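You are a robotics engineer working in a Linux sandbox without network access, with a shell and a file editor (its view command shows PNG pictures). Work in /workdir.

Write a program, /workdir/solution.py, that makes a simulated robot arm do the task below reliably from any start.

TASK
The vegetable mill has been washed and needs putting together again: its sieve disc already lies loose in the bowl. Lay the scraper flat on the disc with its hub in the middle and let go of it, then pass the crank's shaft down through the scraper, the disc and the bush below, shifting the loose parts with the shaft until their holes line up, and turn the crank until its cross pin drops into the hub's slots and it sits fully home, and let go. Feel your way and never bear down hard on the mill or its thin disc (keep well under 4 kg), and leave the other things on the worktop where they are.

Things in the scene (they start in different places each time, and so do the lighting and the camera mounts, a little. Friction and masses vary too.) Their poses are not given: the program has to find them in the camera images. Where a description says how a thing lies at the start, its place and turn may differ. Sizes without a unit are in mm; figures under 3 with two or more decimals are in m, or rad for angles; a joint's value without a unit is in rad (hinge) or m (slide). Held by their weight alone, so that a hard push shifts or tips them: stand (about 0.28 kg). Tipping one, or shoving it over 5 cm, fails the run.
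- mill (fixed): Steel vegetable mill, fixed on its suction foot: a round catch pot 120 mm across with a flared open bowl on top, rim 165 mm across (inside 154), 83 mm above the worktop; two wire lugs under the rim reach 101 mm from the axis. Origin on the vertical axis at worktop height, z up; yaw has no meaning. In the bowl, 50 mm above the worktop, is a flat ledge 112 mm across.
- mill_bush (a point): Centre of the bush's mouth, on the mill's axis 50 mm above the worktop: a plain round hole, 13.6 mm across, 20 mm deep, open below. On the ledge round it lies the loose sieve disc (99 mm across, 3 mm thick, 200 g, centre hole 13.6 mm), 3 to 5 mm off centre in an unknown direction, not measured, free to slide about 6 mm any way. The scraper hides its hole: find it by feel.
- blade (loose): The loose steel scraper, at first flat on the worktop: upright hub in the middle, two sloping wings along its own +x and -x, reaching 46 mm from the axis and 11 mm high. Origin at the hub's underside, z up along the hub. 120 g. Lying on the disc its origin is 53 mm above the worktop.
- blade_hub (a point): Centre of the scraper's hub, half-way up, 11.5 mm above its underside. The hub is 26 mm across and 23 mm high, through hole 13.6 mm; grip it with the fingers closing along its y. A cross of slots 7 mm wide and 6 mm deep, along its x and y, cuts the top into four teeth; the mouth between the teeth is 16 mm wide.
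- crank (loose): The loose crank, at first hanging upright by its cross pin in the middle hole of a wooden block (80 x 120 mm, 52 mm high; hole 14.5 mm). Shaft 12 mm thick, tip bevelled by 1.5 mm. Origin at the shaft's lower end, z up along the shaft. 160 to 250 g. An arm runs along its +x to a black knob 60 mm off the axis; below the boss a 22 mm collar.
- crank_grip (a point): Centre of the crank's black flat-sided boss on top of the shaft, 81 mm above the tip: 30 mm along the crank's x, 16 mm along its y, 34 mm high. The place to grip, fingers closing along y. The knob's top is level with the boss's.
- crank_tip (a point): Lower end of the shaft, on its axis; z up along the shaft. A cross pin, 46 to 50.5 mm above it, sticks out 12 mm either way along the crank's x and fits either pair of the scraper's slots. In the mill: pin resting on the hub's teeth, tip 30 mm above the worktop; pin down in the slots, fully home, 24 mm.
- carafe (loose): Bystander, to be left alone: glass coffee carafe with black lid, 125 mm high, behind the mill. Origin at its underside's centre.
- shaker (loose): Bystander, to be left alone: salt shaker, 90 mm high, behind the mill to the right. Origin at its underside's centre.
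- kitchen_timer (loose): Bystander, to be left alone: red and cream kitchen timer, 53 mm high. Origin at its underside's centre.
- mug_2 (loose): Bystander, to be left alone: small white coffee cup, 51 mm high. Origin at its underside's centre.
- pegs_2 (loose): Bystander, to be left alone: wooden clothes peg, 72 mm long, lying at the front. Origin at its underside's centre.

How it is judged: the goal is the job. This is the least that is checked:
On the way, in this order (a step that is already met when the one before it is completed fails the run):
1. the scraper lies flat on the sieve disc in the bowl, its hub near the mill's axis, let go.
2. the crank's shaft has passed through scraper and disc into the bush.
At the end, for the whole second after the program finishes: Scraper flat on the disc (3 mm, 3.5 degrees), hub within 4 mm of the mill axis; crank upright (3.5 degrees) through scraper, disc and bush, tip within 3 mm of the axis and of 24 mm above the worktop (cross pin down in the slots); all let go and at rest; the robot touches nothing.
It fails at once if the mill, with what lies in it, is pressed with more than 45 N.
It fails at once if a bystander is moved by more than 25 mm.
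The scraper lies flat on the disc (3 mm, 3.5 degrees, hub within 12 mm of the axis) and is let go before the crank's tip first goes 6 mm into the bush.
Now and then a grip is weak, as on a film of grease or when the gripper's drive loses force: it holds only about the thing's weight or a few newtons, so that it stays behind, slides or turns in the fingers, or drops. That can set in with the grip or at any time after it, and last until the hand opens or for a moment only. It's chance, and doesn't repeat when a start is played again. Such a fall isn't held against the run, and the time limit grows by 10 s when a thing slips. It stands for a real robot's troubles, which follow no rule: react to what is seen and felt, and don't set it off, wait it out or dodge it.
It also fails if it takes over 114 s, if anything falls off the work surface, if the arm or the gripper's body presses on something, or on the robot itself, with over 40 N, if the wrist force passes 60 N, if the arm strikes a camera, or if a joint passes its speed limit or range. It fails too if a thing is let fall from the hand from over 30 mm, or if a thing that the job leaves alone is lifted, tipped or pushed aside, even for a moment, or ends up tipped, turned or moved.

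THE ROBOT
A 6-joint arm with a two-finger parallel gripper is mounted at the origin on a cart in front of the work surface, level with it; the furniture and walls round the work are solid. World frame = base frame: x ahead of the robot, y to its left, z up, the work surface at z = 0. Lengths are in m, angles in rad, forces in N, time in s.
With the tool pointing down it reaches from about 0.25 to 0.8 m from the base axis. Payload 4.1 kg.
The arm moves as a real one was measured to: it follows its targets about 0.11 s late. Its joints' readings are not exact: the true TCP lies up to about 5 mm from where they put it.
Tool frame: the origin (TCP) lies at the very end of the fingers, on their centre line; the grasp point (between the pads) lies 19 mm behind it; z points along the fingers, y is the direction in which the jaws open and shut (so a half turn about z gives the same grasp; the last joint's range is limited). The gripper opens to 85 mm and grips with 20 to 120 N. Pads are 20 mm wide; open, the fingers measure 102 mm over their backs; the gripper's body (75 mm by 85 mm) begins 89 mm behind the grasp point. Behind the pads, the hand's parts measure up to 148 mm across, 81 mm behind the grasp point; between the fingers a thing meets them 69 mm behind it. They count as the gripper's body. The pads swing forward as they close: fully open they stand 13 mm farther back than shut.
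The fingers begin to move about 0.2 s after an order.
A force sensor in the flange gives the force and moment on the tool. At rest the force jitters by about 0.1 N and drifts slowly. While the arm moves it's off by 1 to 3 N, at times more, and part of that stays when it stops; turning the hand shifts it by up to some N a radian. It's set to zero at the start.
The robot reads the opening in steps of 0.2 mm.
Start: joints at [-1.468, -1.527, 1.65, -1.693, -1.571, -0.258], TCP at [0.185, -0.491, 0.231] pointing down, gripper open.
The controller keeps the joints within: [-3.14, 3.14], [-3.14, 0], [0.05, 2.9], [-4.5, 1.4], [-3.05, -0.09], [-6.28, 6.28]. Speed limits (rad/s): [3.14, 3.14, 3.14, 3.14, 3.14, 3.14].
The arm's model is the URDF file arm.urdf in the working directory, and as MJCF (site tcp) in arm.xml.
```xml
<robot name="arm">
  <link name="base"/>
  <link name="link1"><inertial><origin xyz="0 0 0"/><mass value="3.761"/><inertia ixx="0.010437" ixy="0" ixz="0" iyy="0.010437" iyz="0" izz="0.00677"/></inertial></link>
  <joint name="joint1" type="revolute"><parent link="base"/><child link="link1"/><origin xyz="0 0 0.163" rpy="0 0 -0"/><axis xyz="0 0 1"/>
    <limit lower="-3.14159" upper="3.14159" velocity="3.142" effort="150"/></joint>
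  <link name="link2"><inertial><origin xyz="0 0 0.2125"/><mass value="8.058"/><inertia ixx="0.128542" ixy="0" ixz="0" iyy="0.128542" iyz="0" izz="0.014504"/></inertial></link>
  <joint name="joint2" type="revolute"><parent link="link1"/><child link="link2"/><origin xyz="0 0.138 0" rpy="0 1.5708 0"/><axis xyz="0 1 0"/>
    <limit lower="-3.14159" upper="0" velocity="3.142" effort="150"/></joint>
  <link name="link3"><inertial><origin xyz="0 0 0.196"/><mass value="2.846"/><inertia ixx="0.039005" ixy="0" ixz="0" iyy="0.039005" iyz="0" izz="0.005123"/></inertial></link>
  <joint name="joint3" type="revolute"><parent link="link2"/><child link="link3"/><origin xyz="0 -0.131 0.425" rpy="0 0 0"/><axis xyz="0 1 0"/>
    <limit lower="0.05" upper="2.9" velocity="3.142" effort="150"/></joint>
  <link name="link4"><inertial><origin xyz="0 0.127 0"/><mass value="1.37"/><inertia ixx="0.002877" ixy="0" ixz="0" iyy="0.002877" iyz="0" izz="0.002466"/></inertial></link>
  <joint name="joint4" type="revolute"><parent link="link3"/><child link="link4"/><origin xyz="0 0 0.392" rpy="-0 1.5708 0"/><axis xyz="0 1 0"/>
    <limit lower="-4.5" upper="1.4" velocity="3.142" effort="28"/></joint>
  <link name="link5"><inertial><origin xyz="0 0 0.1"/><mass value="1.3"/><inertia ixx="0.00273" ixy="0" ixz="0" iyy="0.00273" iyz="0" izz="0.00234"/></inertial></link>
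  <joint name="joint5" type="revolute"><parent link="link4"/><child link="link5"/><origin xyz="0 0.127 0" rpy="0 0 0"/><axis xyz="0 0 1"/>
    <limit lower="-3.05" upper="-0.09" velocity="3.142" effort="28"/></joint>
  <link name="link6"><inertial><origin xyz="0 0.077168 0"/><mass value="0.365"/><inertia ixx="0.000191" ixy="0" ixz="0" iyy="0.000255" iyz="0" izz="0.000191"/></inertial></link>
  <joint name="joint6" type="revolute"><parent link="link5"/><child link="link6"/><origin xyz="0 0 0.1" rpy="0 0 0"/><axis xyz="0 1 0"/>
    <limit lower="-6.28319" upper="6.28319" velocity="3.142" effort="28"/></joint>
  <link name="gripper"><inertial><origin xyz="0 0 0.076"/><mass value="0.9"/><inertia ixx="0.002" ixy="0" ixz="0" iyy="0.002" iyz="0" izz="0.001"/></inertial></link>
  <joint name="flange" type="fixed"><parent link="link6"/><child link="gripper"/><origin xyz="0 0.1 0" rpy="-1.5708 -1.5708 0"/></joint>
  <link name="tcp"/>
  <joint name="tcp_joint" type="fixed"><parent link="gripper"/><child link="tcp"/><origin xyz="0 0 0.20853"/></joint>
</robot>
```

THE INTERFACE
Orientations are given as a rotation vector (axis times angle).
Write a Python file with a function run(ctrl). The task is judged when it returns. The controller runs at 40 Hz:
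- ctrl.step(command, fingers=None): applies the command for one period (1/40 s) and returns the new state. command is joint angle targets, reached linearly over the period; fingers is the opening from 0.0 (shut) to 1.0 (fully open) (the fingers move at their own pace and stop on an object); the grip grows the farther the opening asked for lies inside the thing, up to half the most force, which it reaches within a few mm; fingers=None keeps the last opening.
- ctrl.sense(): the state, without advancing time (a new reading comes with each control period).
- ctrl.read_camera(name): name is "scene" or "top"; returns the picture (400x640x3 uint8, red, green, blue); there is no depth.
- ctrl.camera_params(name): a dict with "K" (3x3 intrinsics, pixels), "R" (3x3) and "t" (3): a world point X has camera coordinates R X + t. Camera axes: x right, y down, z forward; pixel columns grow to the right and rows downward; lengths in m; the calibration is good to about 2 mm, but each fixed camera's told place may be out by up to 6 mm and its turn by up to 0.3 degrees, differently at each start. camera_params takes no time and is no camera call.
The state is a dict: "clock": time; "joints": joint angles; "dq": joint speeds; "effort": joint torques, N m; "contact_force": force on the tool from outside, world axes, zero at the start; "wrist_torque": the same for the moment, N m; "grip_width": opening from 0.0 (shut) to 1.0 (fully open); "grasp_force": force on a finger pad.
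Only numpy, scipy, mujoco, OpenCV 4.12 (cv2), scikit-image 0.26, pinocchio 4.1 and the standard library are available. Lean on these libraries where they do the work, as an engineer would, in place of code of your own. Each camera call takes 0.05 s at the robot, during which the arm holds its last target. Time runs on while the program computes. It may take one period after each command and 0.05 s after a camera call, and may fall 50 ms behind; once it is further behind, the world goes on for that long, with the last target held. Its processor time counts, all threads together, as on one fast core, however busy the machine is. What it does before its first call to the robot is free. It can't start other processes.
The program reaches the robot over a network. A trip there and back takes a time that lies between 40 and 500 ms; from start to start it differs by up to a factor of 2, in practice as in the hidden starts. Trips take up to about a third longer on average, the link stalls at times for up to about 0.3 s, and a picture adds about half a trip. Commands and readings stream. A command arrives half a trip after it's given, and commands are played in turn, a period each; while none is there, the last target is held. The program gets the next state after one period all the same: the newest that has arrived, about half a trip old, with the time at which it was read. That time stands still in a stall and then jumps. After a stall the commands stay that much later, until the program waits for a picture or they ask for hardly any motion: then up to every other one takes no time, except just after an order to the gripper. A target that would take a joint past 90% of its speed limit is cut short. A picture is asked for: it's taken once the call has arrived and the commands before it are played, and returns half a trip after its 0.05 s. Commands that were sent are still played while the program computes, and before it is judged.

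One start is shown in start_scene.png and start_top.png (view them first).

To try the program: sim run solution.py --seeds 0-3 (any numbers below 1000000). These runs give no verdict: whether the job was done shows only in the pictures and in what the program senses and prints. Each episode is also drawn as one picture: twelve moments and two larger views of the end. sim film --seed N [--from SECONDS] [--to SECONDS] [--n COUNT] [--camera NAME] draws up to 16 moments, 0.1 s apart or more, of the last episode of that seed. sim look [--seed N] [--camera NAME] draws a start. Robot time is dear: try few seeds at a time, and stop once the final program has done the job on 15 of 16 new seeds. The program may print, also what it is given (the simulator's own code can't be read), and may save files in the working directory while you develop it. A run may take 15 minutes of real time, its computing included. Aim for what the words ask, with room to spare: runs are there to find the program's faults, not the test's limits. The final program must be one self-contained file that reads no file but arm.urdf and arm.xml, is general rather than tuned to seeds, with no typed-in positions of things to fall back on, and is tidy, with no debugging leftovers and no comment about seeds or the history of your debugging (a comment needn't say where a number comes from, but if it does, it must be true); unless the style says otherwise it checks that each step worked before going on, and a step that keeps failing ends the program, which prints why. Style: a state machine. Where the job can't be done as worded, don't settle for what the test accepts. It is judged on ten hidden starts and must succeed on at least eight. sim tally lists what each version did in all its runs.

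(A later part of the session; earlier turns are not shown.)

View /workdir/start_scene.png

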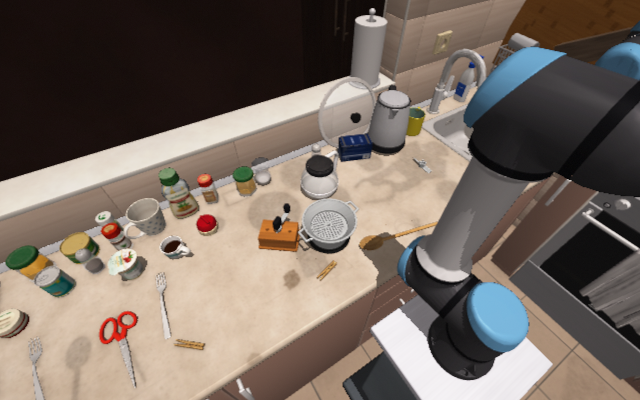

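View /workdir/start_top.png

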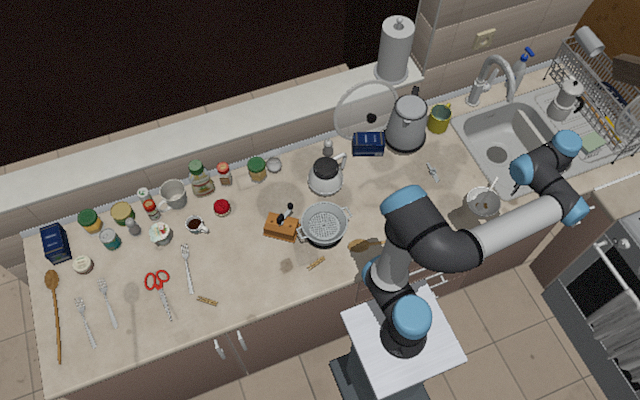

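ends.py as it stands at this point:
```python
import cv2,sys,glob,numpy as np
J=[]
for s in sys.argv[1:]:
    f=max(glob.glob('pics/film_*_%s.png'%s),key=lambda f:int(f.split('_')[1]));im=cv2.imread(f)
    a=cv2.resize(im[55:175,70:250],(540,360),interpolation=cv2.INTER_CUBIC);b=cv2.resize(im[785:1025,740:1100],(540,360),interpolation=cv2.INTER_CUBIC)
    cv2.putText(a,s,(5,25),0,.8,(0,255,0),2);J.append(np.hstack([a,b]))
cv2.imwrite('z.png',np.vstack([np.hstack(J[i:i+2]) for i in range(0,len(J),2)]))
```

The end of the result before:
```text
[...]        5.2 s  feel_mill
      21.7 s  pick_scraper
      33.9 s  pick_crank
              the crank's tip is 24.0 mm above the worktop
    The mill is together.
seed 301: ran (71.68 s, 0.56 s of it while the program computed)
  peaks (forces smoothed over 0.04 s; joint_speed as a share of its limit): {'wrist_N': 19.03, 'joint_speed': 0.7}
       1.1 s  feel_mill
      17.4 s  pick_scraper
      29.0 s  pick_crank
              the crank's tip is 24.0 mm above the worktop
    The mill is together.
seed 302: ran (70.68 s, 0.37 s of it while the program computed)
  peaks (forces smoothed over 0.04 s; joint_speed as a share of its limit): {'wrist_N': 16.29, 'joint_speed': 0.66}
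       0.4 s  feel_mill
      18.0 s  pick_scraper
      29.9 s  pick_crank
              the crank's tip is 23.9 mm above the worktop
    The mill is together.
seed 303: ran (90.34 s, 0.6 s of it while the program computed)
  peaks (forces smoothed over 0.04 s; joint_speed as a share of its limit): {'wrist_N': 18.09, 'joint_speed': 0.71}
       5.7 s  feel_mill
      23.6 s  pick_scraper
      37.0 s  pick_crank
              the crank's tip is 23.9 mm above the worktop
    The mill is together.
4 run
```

```bash
cd /workdir; F='  (look|centre_scraper|enter_bush|enter_hub|withdraw|gauge_crank|sound_crank|enter_disc|lay_scraper|carry_crank|seat_crank)$|printed|drawn'; sim run solution.py --seeds 304-309 | tee o1.txt | grep -vE "$F"
```

```text
seed 304: ran (84.89 s, 0.3 s of it while the program computed)
  peaks (forces smoothed over 0.04 s; joint_speed as a share of its limit): {'wrist_N': 21.49, 'joint_speed': 0.69}
       0.5 s  feel_mill
      17.2 s  pick_scraper
      29.6 s  pick_crank
              setback: the grip has given way
      35.9 s  straighten_crank
              the crank's tip is 24.0 mm above the worktop
    The mill is together.
seed 305: ran (76.86 s, 0.25 s of it while the program computed)
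  peaks (forces smoothed over 0.04 s; joint_speed as a share of its limit): {'wrist_N': 15.58, 'joint_speed': 0.68}
       0.5 s  feel_mill
      19.8 s  pick_scraper
      31.7 s  pick_crank
              the crank's tip is 24.0 mm above the worktop
    The mill is together.
seed 306: ran (92.96 s, 0.54 s of it while the program computed)
  peaks (forces smoothed over 0.04 s; joint_speed as a share of its limit): {'wrist_N': 16.2, 'joint_speed': 0.66}
       0.4 s  feel_mill
      17.9 s  pick_scraper
      30.1 s  pick_crank
              setback: the grip has given way
      41.1 s  straighten_crank
              setback: the grip has given way
      49.9 s  straighten_crank
              the crank's tip is 24.0 mm above the worktop
    The mill is together.
seed 307: ran (71.93 s, 0.3 s of it while the program computed)
  peaks (forces smoothed over 0.04 s; joint_speed as a share of its limit): {'wrist_N': 17.74, 'joint_speed': 0.67}
       0.4 s  feel_mill
      20.1 s  pick_scraper
      31.9 s  pick_crank
              the crank's tip is 24.0 mm above the worktop
    The mill is together.
seed 308: ran (77.73 s, 0.12 s of it while the program computed)
  peaks (forces smoothed over 0.04 s; joint_speed as a share of its limit): {'wrist_N': 18.12, 'joint_speed': 0.66}
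       0.5 s  feel_mill
      20.2 s  pick_scraper
      33.5 s  pick_crank
              the crank's tip is 23.9 mm above the worktop
    The mill is together.
seed 309: ran (78.66 s, 0.17 s of it while the program computed)
  peaks (forces smoothed over 0.04 s; joint_speed as a share of its limit): {'wrist_N': 17.69, 'joint_speed': 0.69}
       0.5 s  feel_mill
      16.5 s  pick_scraper
      29.3 s  pick_crank
              the crank's tip is 24.1 mm above the worktop
    The mill is together.
6 run
```

```bash
cd /workdir; F='  (look|centre_scraper|enter_bush|enter_hub|withdraw|gauge_crank|sound_crank|enter_disc|lay_scraper|carry_crank|seat_crank)$|printed|drawn'; sim run solution.py --seeds 310-315 | tee o2.txt | grep -vE "$F"; python ends.py $(seq 300 307); cp z.png z2.png; python ends.py $(seq 308 315); sim tally | tail -20
```

View /workdir/z2.png

View /workdir/z.png

```text
seed 310: ran (78.36 s, 0.47 s of it while the program computed)
  peaks (forces smoothed over 0.04 s; joint_speed as a share of its limit): {'wrist_N': 16.87, 'joint_speed': 0.66}
       0.6 s  feel_mill
      20.2 s  pick_scraper
      32.0 s  pick_crank
              the crank's tip is 24.0 mm above the worktop
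    The mill is together.
seed 311: ran (71.21 s, 0.65 s of it while the program computed)
  peaks (forces smoothed over 0.04 s; joint_speed as a share of its limit): {'wrist_N': 16.46, 'joint_speed': 0.7}
       4.9 s  feel_mill
      20.3 s  pick_scraper
      31.9 s  pick_crank
              the crank's tip is 24.0 mm above the worktop
    The mill is together.
seed 312: ran (71.58 s, 0.28 s of it while the program computed)
  peaks (forces smoothed over 0.04 s; joint_speed as a share of its limit): {'wrist_N': 16.67, 'joint_speed': 0.72}
       0.4 s  feel_mill
      17.8 s  pick_scraper
      30.8 s  pick_crank
              the crank's tip is 24.0 mm above the worktop
    The mill is together.
seed 313: ran (79.23 s, 0.33 s of it while the program computed)
  peaks (forces smoothed over 0.04 s; joint_speed as a share of its limit): {'wrist_N': 16.84, 'joint_speed': 0.68}
       0.5 s  feel_mill
      17.4 s  pick_scraper
      30.4 s  pick_crank
              the crank's tip is 23.9 mm above the worktop
    The mill is together.
seed 314: ran (68.18 s, 0.33 s of it while the program computed)
  peaks (forces smoothed over 0.04 s; joint_speed as a share of its limit): {'wrist_N': 17.57, 'joint_speed': 0.7}
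       0.9 s  feel_mill
      17.7 s  pick_scraper
      30.1 s  pick_crank
              the crank's tip is 23.9 mm above the worktop
    The mill is together.
seed 315: ran (80.22 s, 0.19 s of it while the program computed)
  peaks (forces smoothed over 0.04 s; joint_speed as a share of its limit): {'wrist_N': 17.32, 'joint_speed': 0.66}
       0.5 s  feel_mill
      20.6 s  pick_scraper
      33.6 s  pick_crank
              the crank's tip is 24.0 mm above the worktop
    The mill is together.
6 run
versions 1-11: 33 runs
version 12, dev.py: 1 runs, on seeds 13; peak wrist force 16 N, highest fall 0 mm, largest shift of a thing to be left alone 2 mm
version 13, dev.py: 1 runs, on seeds 14; peak wrist force 18 N, highest fall 0 mm, largest shift of a thing to be left alone 0 mm
version 14, dev.py: 1 runs, on seeds 14; peak wrist force 17 N, highest fall 1 mm, largest shift of a thing to be left alone 3 mm
version 15, dev.py: 1 runs, on seeds 15; peak wrist force 18 N, highest fall 51 mm, largest shift of a thing to be left alone 3 mm
version 16, dev.py: 1 runs, on seeds 16; peak wrist force 16 N, highest fall 138 mm, largest shift of a thing to be left alone 0 mm
version 17, dev.py: 1 runs, on seeds 17; peak wrist force 18 N, highest fall 61 mm, largest shift of a thing to be left alone 2 mm
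version 18, dev.py: 1 runs, on seeds 18; peak wrist force 20 N, highest fall 0 mm, largest shift of a thing to be left alone 3 mm
version 19, solution.py: 8 runs, on seeds 100-107; peak wrist force 19 N, highest fall 0 mm, largest shift of a thing to be left alone 4 mm
version 20, cap.py: 1 runs, on seeds 107; peak wrist force 0 N, highest fall 0 mm, largest shift of a thing to be left alone 0 mm
version 21, cap.py: 5 runs, on seeds 210,217,224,229,239; peak wrist force 3 N, highest fall 0 mm, largest shift of a thing to be left alone 0 mm
version 22, solution.py: 4 runs, on seeds 207,217,224,229; peak wrist force 18 N, highest fall 0 mm, largest shift of a thing to be left alone 4 mm
version 23, solution.py as it stands: 16 runs, on seeds 300-315; peak wrist force 22 N, highest fall 0 mm, largest shift of a thing to be left alone 4 mm
```

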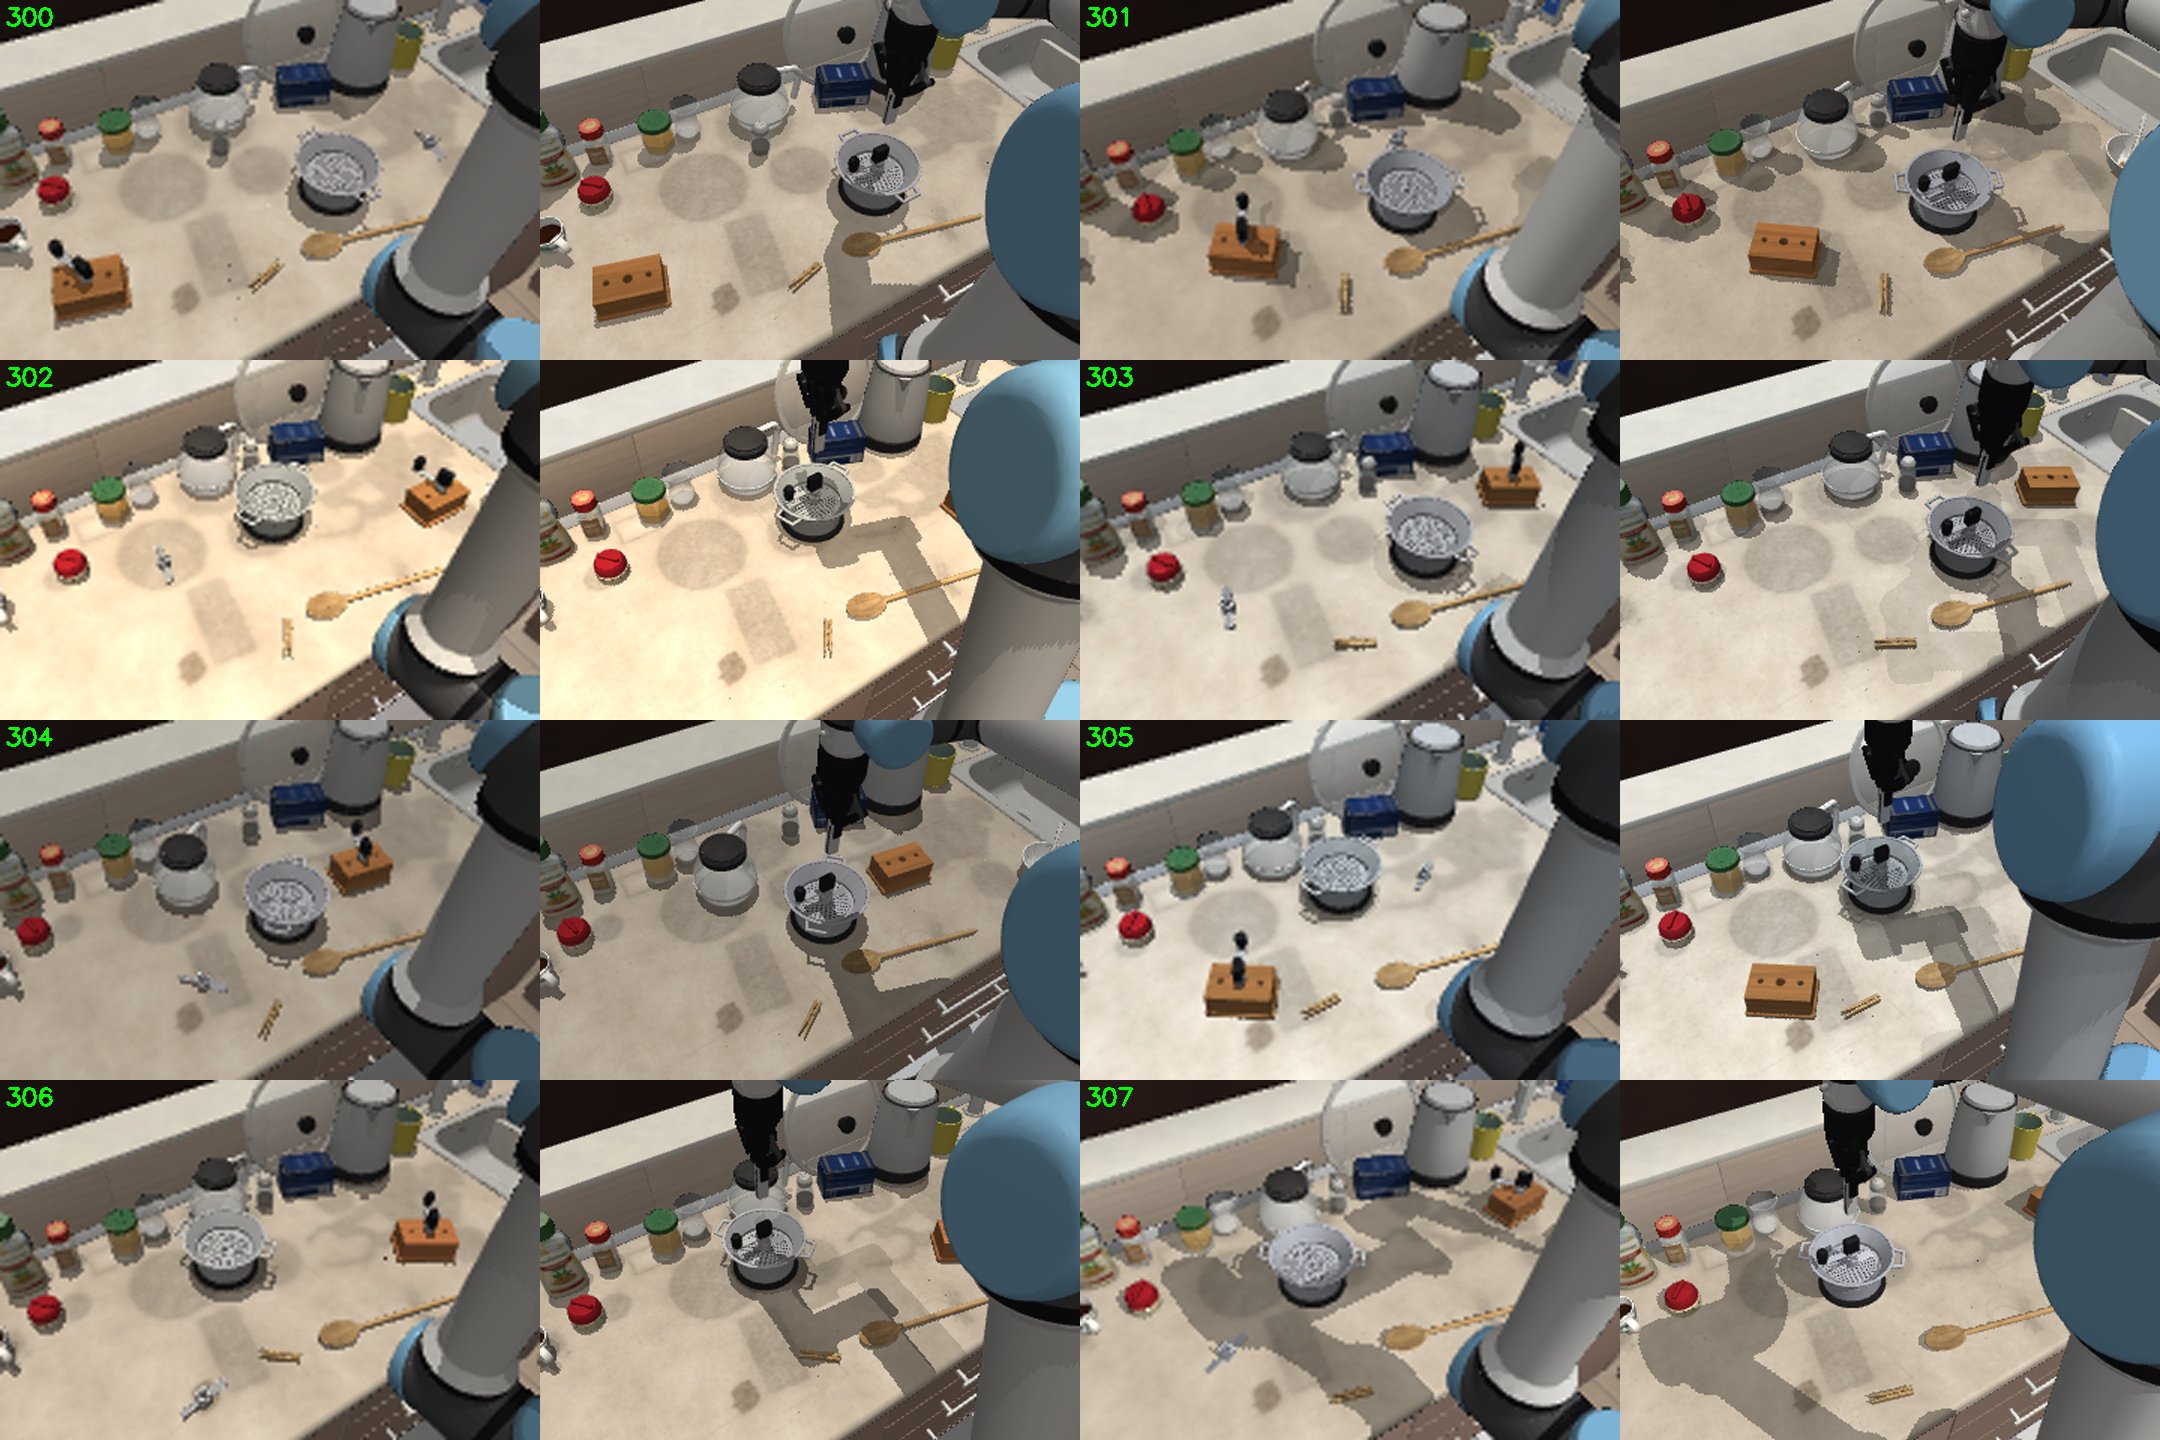

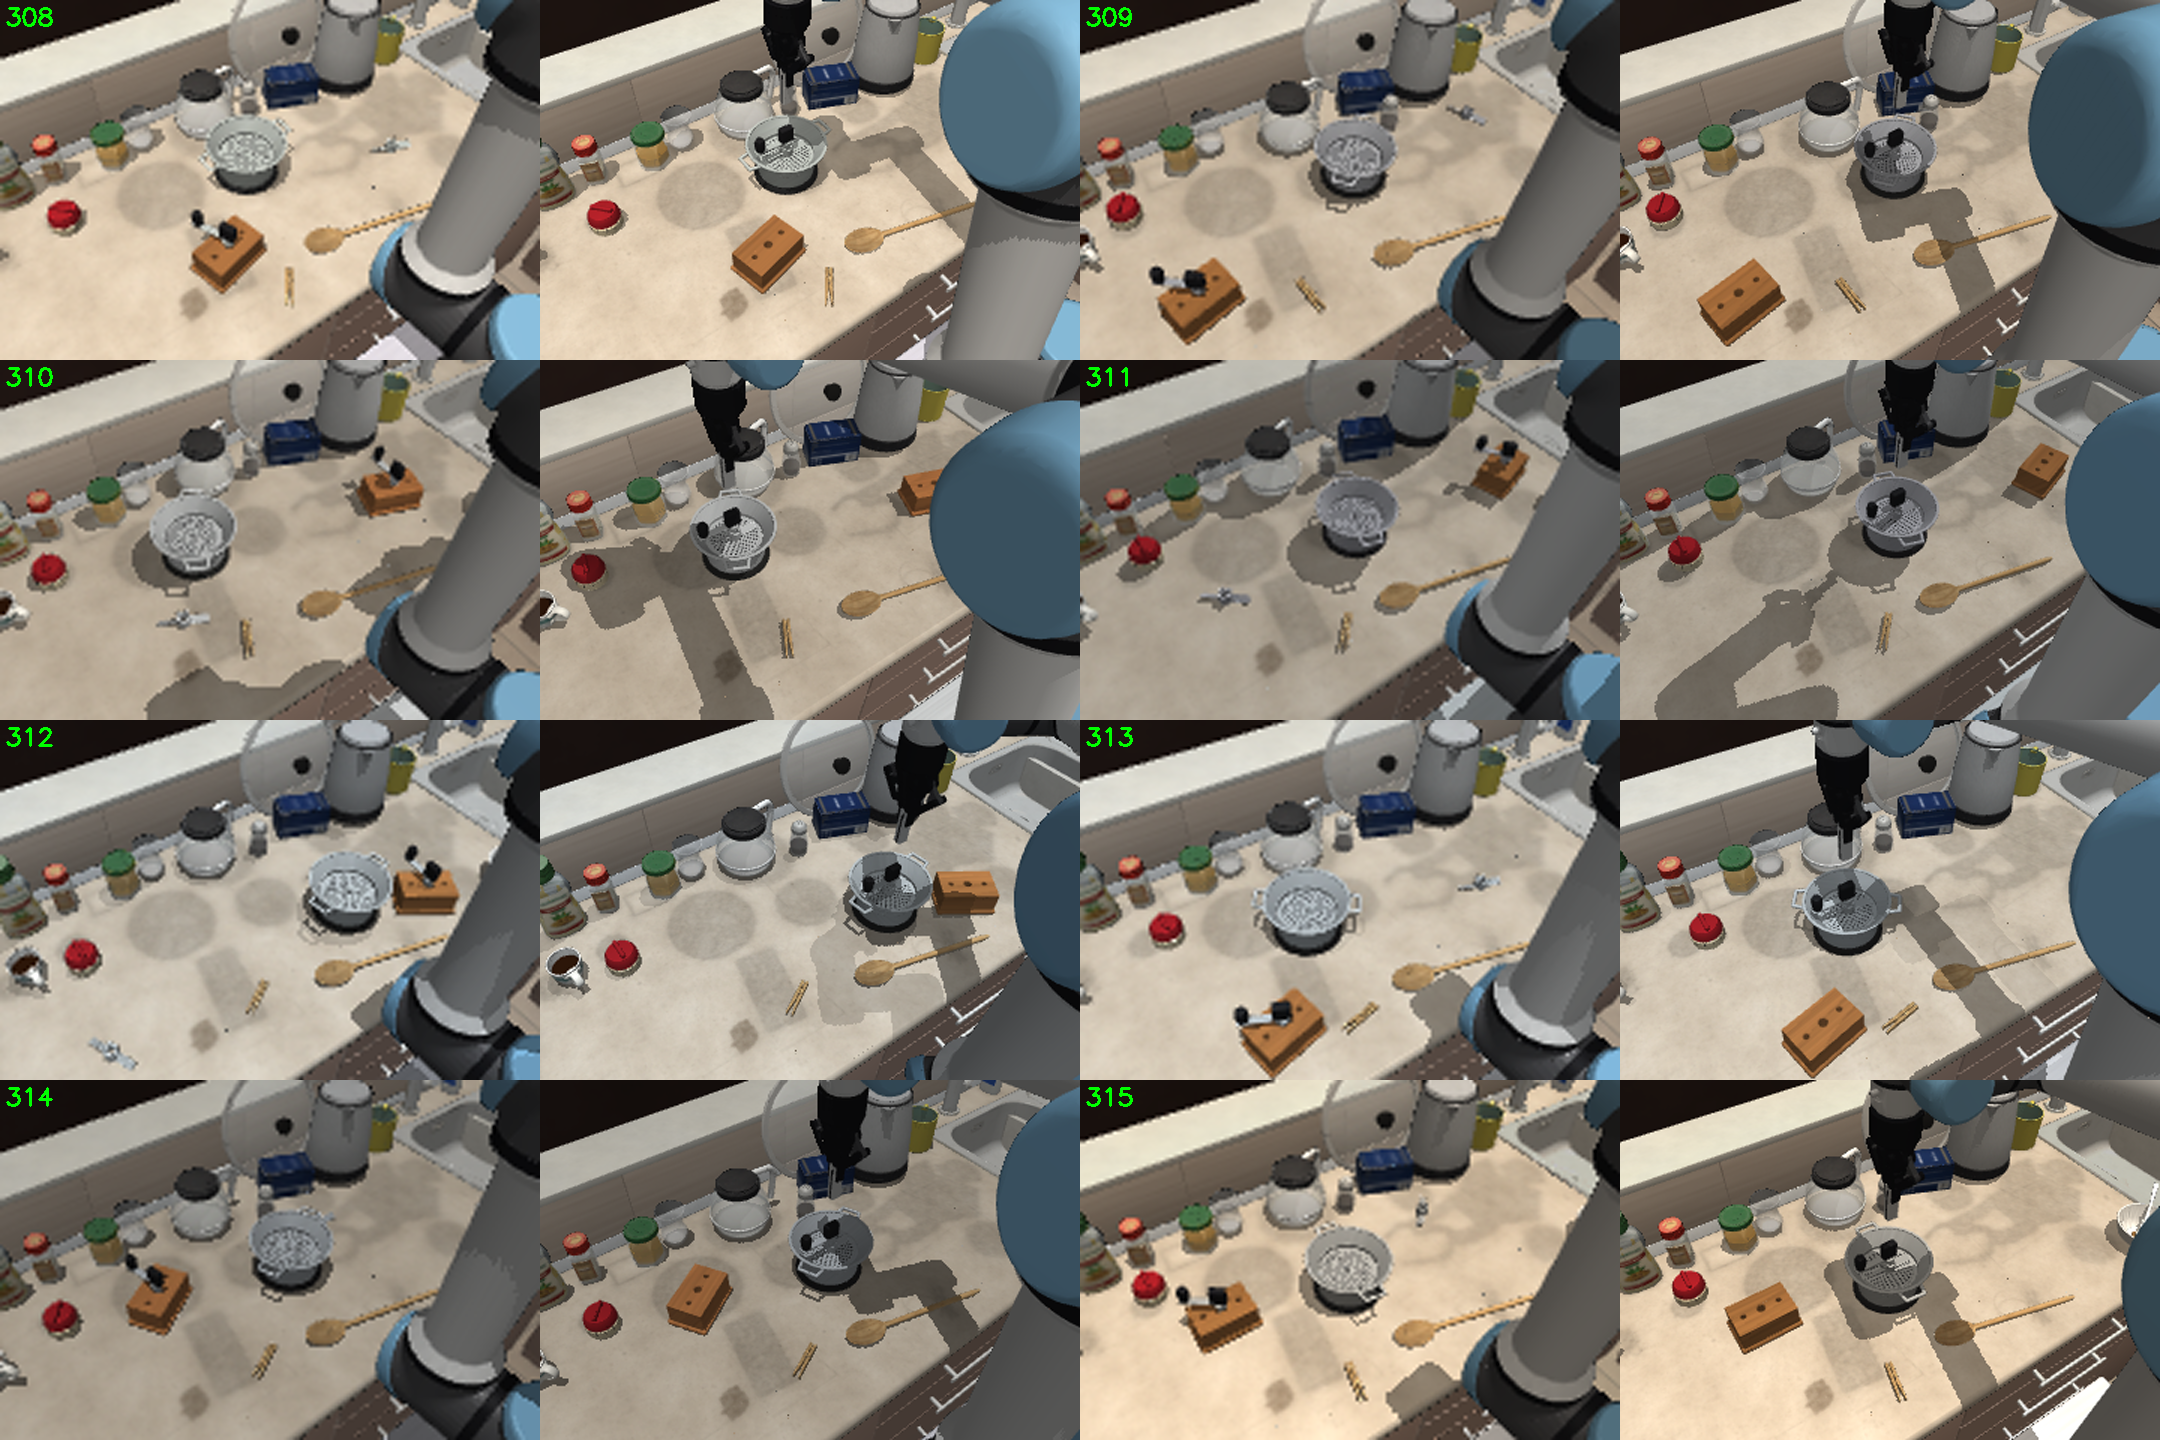

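```bash
cd /workdir; mkdir -p scratch; for f in *.py *.txt z*.png data looks; do [ "$f" != solution.py ] && mv "$f" scratch/; done; rm -rf __pycache__; ls; grep -n "print(" solution.py; sim tally | tail -1
```

```text
arm.urdf
arm.xml
pics
scratch
solution.py
start_scene.png
start_top.png
504:            print(f"{self.arm.clock:6.1f} s  {state.__name__}")
508:                print(f"          setback: {why}")
512:        print("The mill is together.")
515:        print(f"Giving up: {why}.")
912:        print(f"          the crank's tip is {tip / MM:.1f} mm above the worktop")
version 23, solution.py as it stands: 16 runs, on seeds 300-315; peak wrist force 22 N, highest fall 0 mm, largest shift of a thing to be left alone 4 mm
```

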